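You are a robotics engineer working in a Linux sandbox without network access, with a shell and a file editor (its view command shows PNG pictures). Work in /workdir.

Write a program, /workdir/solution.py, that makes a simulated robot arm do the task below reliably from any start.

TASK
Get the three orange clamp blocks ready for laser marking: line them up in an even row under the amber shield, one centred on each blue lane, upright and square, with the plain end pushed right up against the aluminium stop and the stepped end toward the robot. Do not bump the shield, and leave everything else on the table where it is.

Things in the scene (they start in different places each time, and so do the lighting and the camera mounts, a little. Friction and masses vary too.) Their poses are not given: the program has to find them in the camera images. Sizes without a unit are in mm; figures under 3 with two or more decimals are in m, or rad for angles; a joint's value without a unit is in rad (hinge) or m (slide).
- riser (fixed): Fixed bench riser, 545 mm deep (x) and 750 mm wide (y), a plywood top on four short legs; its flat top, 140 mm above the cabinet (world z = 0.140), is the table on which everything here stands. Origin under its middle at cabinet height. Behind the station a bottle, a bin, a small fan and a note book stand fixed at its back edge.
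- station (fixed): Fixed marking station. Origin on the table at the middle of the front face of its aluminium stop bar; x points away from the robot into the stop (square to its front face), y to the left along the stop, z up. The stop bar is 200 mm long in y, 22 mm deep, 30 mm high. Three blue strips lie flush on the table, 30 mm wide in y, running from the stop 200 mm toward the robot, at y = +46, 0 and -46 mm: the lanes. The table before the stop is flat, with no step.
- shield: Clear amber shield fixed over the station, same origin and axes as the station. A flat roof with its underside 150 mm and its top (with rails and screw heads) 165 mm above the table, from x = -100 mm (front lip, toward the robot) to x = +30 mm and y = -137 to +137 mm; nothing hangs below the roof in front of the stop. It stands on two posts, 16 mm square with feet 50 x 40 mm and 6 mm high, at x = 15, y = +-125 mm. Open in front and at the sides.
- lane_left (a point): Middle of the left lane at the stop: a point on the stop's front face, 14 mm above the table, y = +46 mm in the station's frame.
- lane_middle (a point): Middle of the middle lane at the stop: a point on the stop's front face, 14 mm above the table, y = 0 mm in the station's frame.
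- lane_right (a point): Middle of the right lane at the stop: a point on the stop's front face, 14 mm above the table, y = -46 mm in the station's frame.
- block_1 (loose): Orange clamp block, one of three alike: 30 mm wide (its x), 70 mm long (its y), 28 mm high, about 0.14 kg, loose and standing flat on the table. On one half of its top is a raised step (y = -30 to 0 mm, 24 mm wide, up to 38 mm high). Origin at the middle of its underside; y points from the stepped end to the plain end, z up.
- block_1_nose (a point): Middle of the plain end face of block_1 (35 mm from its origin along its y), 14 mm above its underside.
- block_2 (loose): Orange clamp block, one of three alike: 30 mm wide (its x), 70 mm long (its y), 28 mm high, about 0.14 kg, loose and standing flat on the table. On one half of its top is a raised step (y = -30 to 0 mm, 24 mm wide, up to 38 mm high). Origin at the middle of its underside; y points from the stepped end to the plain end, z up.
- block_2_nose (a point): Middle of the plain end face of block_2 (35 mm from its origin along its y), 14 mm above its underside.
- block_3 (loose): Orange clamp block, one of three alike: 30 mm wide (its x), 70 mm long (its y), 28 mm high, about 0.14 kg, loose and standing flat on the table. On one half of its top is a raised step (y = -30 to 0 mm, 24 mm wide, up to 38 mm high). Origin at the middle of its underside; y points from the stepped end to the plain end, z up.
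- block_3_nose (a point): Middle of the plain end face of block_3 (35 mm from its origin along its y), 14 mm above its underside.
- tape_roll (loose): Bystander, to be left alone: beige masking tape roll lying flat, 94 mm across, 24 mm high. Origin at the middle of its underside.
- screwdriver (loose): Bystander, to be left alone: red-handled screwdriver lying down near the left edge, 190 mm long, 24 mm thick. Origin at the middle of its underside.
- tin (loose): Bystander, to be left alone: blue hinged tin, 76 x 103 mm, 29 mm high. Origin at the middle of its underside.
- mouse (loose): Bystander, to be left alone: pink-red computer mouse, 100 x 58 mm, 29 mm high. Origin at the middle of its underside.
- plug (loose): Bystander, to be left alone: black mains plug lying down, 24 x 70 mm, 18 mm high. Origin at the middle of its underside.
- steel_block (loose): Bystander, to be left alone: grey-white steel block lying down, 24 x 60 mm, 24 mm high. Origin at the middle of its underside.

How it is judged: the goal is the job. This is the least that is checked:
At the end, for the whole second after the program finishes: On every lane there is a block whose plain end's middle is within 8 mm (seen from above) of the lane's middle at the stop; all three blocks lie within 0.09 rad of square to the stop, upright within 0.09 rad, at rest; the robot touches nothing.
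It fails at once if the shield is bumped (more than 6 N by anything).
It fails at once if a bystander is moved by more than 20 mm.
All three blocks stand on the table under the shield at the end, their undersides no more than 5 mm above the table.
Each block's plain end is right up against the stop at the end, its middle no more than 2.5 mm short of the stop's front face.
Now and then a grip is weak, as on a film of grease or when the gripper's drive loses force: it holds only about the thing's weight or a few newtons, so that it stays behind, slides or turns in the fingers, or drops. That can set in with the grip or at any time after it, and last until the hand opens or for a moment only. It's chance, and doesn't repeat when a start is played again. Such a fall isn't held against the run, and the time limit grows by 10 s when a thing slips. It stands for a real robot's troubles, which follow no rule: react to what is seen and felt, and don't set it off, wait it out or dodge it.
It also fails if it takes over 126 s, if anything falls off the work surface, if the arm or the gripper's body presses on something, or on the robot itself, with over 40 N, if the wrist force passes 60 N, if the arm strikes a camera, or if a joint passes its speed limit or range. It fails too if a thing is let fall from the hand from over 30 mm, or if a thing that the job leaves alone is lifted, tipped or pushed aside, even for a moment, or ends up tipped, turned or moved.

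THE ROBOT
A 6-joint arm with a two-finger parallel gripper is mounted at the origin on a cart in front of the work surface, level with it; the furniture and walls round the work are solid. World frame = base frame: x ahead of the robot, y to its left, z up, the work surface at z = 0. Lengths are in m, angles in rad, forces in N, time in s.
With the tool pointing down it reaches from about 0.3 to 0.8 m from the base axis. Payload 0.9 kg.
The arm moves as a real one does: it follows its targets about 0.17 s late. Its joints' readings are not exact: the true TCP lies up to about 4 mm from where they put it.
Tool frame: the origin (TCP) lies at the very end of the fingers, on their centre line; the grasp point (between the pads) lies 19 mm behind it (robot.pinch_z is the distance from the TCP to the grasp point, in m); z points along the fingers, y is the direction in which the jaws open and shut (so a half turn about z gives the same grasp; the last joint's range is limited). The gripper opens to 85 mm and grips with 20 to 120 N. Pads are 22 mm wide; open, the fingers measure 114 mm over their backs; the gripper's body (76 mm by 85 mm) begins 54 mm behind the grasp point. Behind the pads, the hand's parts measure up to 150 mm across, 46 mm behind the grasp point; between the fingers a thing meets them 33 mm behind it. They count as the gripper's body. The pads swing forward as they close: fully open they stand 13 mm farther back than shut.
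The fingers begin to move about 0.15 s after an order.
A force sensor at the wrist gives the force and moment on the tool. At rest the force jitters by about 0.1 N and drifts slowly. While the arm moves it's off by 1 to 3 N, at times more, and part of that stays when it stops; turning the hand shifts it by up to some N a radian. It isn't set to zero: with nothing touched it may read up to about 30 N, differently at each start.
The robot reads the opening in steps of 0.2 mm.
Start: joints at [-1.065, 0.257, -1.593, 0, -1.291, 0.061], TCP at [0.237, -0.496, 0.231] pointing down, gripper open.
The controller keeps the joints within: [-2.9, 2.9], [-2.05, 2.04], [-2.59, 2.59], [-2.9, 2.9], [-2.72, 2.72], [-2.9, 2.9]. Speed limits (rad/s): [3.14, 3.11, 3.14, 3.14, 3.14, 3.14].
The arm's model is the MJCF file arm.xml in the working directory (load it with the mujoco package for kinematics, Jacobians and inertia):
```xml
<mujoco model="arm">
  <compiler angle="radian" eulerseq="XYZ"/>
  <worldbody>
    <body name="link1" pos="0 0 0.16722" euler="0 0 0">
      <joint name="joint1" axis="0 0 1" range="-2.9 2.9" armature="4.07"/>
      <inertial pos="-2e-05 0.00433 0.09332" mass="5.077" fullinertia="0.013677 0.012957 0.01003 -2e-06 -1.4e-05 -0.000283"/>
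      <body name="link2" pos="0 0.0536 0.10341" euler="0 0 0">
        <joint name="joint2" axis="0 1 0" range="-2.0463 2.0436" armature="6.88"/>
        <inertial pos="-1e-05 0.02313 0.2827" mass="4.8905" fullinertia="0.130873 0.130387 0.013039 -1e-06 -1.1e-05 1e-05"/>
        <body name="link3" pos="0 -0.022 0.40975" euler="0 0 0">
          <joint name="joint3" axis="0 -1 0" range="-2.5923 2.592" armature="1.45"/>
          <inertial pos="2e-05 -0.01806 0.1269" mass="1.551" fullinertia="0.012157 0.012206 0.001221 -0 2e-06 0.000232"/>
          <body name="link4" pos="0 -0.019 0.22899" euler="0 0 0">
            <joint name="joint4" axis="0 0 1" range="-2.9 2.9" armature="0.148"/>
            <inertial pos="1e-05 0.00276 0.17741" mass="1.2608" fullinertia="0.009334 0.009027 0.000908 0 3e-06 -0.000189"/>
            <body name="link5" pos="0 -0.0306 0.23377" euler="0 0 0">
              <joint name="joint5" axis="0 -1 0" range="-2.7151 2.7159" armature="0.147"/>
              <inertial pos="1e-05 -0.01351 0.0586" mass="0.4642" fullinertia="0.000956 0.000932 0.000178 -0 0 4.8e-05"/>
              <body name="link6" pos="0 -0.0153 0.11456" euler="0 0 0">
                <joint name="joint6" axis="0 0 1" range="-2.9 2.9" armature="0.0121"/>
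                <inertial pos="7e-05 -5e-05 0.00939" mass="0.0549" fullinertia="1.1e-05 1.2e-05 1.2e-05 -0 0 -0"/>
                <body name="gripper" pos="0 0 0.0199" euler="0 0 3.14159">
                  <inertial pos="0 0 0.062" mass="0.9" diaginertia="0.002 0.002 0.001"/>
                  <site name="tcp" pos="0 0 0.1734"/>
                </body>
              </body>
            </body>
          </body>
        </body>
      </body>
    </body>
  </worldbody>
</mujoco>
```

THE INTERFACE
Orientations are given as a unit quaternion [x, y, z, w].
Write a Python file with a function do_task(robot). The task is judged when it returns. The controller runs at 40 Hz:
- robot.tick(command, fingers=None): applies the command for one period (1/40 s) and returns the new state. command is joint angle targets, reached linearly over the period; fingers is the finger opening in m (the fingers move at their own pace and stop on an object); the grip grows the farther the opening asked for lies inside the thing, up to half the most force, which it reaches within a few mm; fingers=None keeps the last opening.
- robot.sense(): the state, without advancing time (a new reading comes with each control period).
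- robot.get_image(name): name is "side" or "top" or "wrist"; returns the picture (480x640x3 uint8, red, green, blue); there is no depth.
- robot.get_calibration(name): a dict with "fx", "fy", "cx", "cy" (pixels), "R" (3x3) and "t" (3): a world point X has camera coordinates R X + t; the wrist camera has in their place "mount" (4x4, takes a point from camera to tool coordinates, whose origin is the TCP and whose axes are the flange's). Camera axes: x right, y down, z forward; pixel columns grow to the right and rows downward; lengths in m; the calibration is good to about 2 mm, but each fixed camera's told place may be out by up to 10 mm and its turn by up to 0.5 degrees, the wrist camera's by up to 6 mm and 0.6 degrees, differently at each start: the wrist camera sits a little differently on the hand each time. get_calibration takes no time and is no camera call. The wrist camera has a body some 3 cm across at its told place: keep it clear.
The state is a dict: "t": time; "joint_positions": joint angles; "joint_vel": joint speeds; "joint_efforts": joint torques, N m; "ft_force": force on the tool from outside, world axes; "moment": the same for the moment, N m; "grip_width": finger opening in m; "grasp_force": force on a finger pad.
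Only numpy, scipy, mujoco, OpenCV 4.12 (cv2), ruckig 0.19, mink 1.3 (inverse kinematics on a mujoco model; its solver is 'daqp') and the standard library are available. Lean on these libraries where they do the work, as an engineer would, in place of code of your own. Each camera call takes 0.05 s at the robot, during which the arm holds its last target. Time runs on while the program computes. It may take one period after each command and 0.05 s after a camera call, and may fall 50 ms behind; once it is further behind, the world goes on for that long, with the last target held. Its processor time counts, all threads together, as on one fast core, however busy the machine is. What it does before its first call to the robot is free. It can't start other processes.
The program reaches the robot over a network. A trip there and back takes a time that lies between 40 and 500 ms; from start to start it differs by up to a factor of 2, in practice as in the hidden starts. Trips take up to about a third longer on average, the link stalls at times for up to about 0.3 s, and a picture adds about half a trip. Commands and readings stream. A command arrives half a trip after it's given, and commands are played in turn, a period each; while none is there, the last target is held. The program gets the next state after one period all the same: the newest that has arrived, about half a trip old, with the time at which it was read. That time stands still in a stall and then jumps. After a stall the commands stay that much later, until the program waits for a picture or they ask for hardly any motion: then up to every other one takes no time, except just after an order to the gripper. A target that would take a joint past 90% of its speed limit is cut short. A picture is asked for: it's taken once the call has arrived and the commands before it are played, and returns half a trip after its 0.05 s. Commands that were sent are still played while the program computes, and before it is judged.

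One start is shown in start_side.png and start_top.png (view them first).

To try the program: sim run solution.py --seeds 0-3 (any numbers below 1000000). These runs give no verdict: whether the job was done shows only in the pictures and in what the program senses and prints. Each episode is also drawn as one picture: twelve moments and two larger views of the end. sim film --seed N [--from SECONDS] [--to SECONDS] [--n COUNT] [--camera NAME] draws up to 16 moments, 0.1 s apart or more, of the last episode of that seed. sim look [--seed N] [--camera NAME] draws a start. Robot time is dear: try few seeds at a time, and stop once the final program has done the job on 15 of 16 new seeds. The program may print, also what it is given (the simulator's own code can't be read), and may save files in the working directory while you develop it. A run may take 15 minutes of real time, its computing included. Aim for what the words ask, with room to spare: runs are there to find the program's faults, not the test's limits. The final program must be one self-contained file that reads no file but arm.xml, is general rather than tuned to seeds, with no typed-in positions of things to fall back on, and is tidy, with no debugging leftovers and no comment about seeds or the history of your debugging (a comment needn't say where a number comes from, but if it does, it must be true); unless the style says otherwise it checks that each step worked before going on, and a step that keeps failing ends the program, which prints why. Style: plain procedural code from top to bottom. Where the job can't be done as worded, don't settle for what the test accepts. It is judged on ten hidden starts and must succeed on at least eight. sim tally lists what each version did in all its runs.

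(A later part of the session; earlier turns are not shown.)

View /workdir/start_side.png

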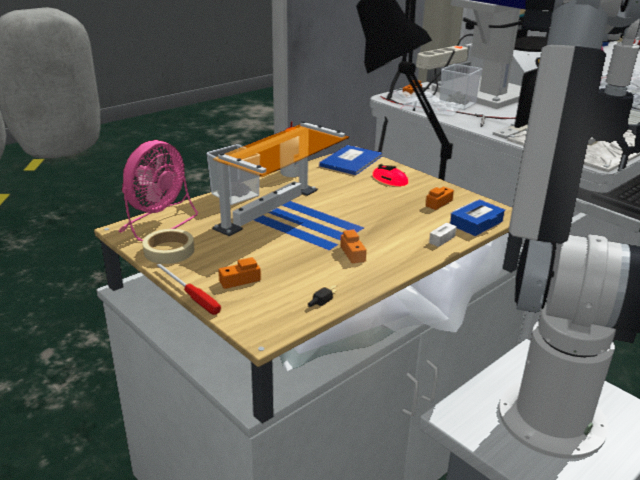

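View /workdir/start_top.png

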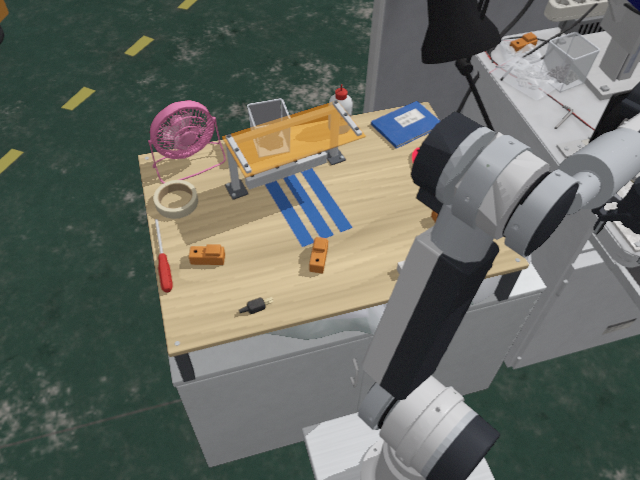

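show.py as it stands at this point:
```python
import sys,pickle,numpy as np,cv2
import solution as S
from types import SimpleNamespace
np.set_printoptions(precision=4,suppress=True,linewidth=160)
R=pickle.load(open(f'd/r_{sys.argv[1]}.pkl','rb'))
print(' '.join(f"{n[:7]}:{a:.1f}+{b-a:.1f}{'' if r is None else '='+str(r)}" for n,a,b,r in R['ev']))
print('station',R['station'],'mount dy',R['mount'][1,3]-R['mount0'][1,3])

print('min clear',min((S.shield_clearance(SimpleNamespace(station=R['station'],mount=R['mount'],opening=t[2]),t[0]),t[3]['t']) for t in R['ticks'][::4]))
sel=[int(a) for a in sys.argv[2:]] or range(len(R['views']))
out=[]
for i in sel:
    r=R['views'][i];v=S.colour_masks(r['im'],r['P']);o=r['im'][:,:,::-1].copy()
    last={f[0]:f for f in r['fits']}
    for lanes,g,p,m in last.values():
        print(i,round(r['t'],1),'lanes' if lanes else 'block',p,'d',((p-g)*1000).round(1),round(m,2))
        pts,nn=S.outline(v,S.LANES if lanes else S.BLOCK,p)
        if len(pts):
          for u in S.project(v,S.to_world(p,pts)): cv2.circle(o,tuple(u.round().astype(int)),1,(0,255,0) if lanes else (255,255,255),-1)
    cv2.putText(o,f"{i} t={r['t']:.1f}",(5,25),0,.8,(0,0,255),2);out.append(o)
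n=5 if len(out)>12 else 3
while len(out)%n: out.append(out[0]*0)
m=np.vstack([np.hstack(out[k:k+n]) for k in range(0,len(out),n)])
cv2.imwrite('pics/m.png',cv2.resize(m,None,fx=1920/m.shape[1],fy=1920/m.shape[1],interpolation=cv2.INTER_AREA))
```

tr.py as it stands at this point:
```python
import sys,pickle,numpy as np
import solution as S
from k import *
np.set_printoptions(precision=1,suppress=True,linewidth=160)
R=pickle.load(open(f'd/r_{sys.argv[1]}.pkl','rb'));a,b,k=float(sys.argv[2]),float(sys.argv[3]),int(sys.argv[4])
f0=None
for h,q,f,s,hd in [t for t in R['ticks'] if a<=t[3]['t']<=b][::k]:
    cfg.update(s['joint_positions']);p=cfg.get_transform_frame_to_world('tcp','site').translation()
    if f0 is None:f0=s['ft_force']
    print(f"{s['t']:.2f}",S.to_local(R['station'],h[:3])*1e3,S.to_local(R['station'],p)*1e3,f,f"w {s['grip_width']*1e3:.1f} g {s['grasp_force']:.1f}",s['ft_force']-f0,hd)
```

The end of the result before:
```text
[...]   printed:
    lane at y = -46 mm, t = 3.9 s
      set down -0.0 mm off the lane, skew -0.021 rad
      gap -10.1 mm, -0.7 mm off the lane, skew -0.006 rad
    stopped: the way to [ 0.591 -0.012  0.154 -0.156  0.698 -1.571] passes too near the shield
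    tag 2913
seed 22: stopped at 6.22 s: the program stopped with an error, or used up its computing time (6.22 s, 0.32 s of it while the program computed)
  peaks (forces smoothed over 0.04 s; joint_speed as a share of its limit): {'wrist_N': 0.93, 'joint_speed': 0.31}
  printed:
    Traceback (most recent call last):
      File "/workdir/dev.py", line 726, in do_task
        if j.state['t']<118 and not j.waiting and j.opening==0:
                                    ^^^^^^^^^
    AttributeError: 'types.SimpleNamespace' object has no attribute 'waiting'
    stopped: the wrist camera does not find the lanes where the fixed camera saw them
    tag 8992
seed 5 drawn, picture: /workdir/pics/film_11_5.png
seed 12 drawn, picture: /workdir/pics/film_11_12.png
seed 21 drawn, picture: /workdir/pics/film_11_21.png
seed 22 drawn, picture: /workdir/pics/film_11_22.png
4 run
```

```bash
cd /workdir; ls d; python show.py 2913; cp pics/m.png pics/m2.png; python show.py 8992; python tr.py 2913 22 31 8
```

View /workdir/pics/m2.png

View /workdir/pics/m.png

```text
p0.pkl
p0_side.png
p0_top.png
p0_wrist.png
p1.pkl
r_1358.pkl
r_2913.pkl
r_5736.pkl
r_8992.pkl
r_9956.pkl
survey:0.0+0.2 locate_:0.2+3.7 inspect:3.9+2.0 grip_bl:6.0+2.0=True lift_he:8.0+0.0=0.014 carry_b:8.0+3.8 push_al:11.8+5.1 creep_t:18.0+5.0=False
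station [ 0.6567  0.0222  0.14   -0.1598  0.    ] mount dy -0.0005026111739928167
min clear (np.float64(0.008412611150590478), 28.4833)
0 0.2 lanes [ 0.6685  0.0306  0.14   -0.1573  0.    ] d [-2.4 -0.5  0.  -7.3  0. ] 0.97
0 0.2 block [0.4546 0.2771 0.14   4.3839 0.    ] d [  2.3  -1.8   0.  -66.7   0. ] 0.7
1 3.9 lanes [ 0.6567  0.0222  0.1448 -0.1598  0.    ] d [-0.1 -0.9  4.8 -9.8  0. ] 0.79
2 6.0 block [0.4748 0.0298 0.1405 1.0899 0.    ] d [-0.1 -0.   0.5  0.   0. ] 1.0
3 10.5 lanes [ 0.657   0.0236  0.1431 -0.1563  0.    ] d [0.2 1.4 3.1 3.5 0. ] 0.93
3 10.5 block [ 0.4918  0.0016  0.1558 -0.1598  0.    ] d [ 0.4 -0.6  1.8  0.   0. ] 1.0
4 14.4 lanes [ 0.6574  0.0282  0.1454 -0.1559  0.    ] d [0.7 6.  5.4 3.9 0. ] 0.76
4 14.4 block [ 0.4906  0.0078  0.1454 -0.1768  0.    ] d [ -2.1   0.3   0.  -20.9   0. ] 1.0
5 17.6 lanes [ 0.6574  0.027   0.1436 -0.1576  0.    ] d [0.7 4.8 3.6 2.2 0. ] 0.92
5 17.6 block [ 0.6026 -0.0116  0.1436 -0.1651  0.    ] d [-1.1 -0.5  0.  -7.4  0. ] 0.98
6 23.7 lanes [ 0.6574  0.0268  0.1436 -0.1576  0.    ] d [ 0.  -0.1  0.1  0.1  0. ] 0.92
6 23.7 block [ 0.6256 -0.0152  0.1436 -0.1634  0.    ] d [ 9.9 -2.1  0.  -5.8  0. ] 1.0
survey:0.0+0.3
station [ 0.5917 -0.0183  0.14    0.0702  0.    ] mount dy 3.122502256758253e-17
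min clear (np.float64(0.15447095538448685), 3.0167)
0 0.3 lanes [ 0.5917 -0.0183  0.14    0.0702  0.    ] d [-6.2  0.7  0.  20.2  0. ] 0.61
0 0.3 block [0.4601 0.2701 0.14   6.5596 0.    ] d [ 1.7 -1.4  0.  14.6  0. ] 0.71
1 3.9 lanes [ 0.6848 -0.0173  0.1396  0.0716  0.    ] d [ 2.9  3.7 -0.4 21.6  0. ] 1.0
2 4.7 lanes [ 0.6847 -0.0183  0.1399  0.0704  0.    ] d [  3.2  -4.3  -0.1 -29.6   0. ] 1.0
3 5.7 lanes [ 0.6848 -0.0183  0.1398  0.0705  0.    ] d [  3.3  -4.3  -0.2 -29.5   0. ] 1.0
22.01 [-66.8 -44.   14. ] [-68.1 -44.   14. ] 0.0 w -0.0 g 0.5 [0. 0. 0.] False
22.21 [-66.2 -44.   14. ] [-67.5 -43.9  14. ] 0.0 w -0.0 g 0.5 [-0.  -0.2 -0. ] False
22.41 [-65.6 -44.   14. ] [-66.8 -44.   14. ] 0.0 w -0.0 g 0.5 [-0.1 -0.2 -0.2] False
22.59 [-65. -44.  14.] [-66.3 -44.   14. ] 0.0 w -0.0 g 0.5 [ 0.2 -0.1 -0.1] False
22.80 [-66.8 -44.   14. ] [-65.7 -44.   14. ] 0.0 w -0.0 g 0.5 [-0.  -0.   0.2] False
23.02 [-68.8 -44.   14. ] [-65. -44.  14.] 0.0 w -0.0 g 0.5 [-0.2 -0.2  0. ] False
23.19 [-68.8 -44.   14. ] [-65. -44.  14.] 0.0 w -0.0 g 0.3 [ 0.9  0.1 -0.1] False
23.81 [-68.6 -44.   14. ] [-68.6 -44.6  14. ] 0.0 w -0.0 g 0.0 [ 1.4 -0.1 -1.2] False
23.99 [-68. -44.  14.] [-68.7 -44.1  14. ] 0.0 w -0.0 g 0.0 [ 1.  -0.  -0.9] False
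24.22 [-67.4 -44.   14. ] [-68.7 -44.   14. ] 0.0 w -0.0 g 0.0 [ 0.9 -0.1 -0.9] False
24.38 [-67.1 -44.   14. ] [-68.7 -44.   14. ] 0.0 w -0.0 g 0.0 [ 1. -0. -1.] False
24.61 [-67.1 -44.   14. ] [-68.6 -43.9  14.1] 0.0 w -0.0 g 0.0 [ 0.9 -0.1 -1.1] False
24.81 [-66.5 -44.   14. ] [-67.5 -43.7  14.6] 0.0 w -0.0 g 0.0 [ 1.1 -0.2 -1.3] False
25.01 [-65.9 -44.   14. ] [-67.2 -43.5  14.1] 0.0 w -0.0 g 0.0 [ 1.  -0.3 -1.2] False
25.20 [-65.3 -44.   14. ] [-66.7 -43.4  14. ] 0.0 w -0.0 g 0.0 [ 1.2 -0.2 -1.1] False
25.41 [-64.7 -44.   14. ] [-66.1 -43.2  14. ] 0.0 w -0.0 g 0.0 [ 0.9 -0.3 -1.2] False
25.59 [-64.1 -44.   14. ] [-65.5 -43.1  14. ] 0.0 w -0.0 g 0.0 [ 1.1 -0.3 -1.1] False
25.81 [-63.5 -44.   14. ] [-64.9 -43.7  14. ] 0.0 w -0.0 g 0.4 [ 0.  -0.  -0.7] False
26.01 [-62.9 -44.   14. ] [-64.2 -44.   13.9] 0.0 w -0.0 g 0.4 [ 0.1 -0.  -0.7] False
26.20 [-62.3 -44.   14. ] [-63.7 -44.   13.9] 0.0 w -0.0 g 0.4 [-0.  -0.1 -0.8] False
26.42 [-61.7 -44.   14. ] [-63. -44.  14.] 0.0 w -0.0 g 0.4 [ 0.1 -0.2 -0.8] False
26.60 [-61.1 -44.   14. ] [-62.4 -44.   13.9] 0.0 w -0.0 g 0.4 [ 0.1 -0.2 -0.6] False
26.80 [-60.5 -44.   14. ] [-61.9 -44.1  13.9] 0.0 w -0.0 g 0.4 [ 0.2 -0.3 -0.7] False
26.98 [-59.9 -44.   14. ] [-61.3 -44.   14. ] 0.0 w -0.0 g 0.4 [-0.   0.  -0.7] False
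27.22 [-59.3 -44.   14. ] [-60.6 -44.   14. ] 0.0 w -0.0 g 0.4 [ 0.2 -0.2 -0.6] False
27.39 [-58.7 -43.9  14. ] [-60. -44.  14.] 0.0 w -0.0 g 0.4 [ 0.2 -0.5 -0.8] False
27.57 [-58.1 -43.9  14. ] [-59.5 -44.   14. ] 0.0 w -0.0 g 0.4 [-0.  -0.4 -0.9] False
27.78 [-57.5 -43.9  14. ] [-58.9 -44.   14. ] 0.0 w -0.0 g 0.4 [ 0.  -0.4 -1.2] False
27.98 [-56.9 -43.9  14. ] [-58.3 -43.9  14. ] 0.0 w -0.0 g 0.4 [-0.2 -0.3 -1.1] False
28.22 [-56.3 -43.9  14. ] [-57.5 -43.9  14. ] 0.0 w -0.0 g 0.4 [ 0.3 -0.3 -1.1] False
28.40 [-55.7 -43.9  14. ] [-57.  -43.9  14. ] 0.0 w -0.0 g 0.4 [ 0.2 -0.4 -0.9] False
28.62 [-55.5 -43.9  14. ] [-56.3 -43.9  14. ] 0.0 w -0.0 g 0.4 [ 0.2 -0.6 -1. ] False
```

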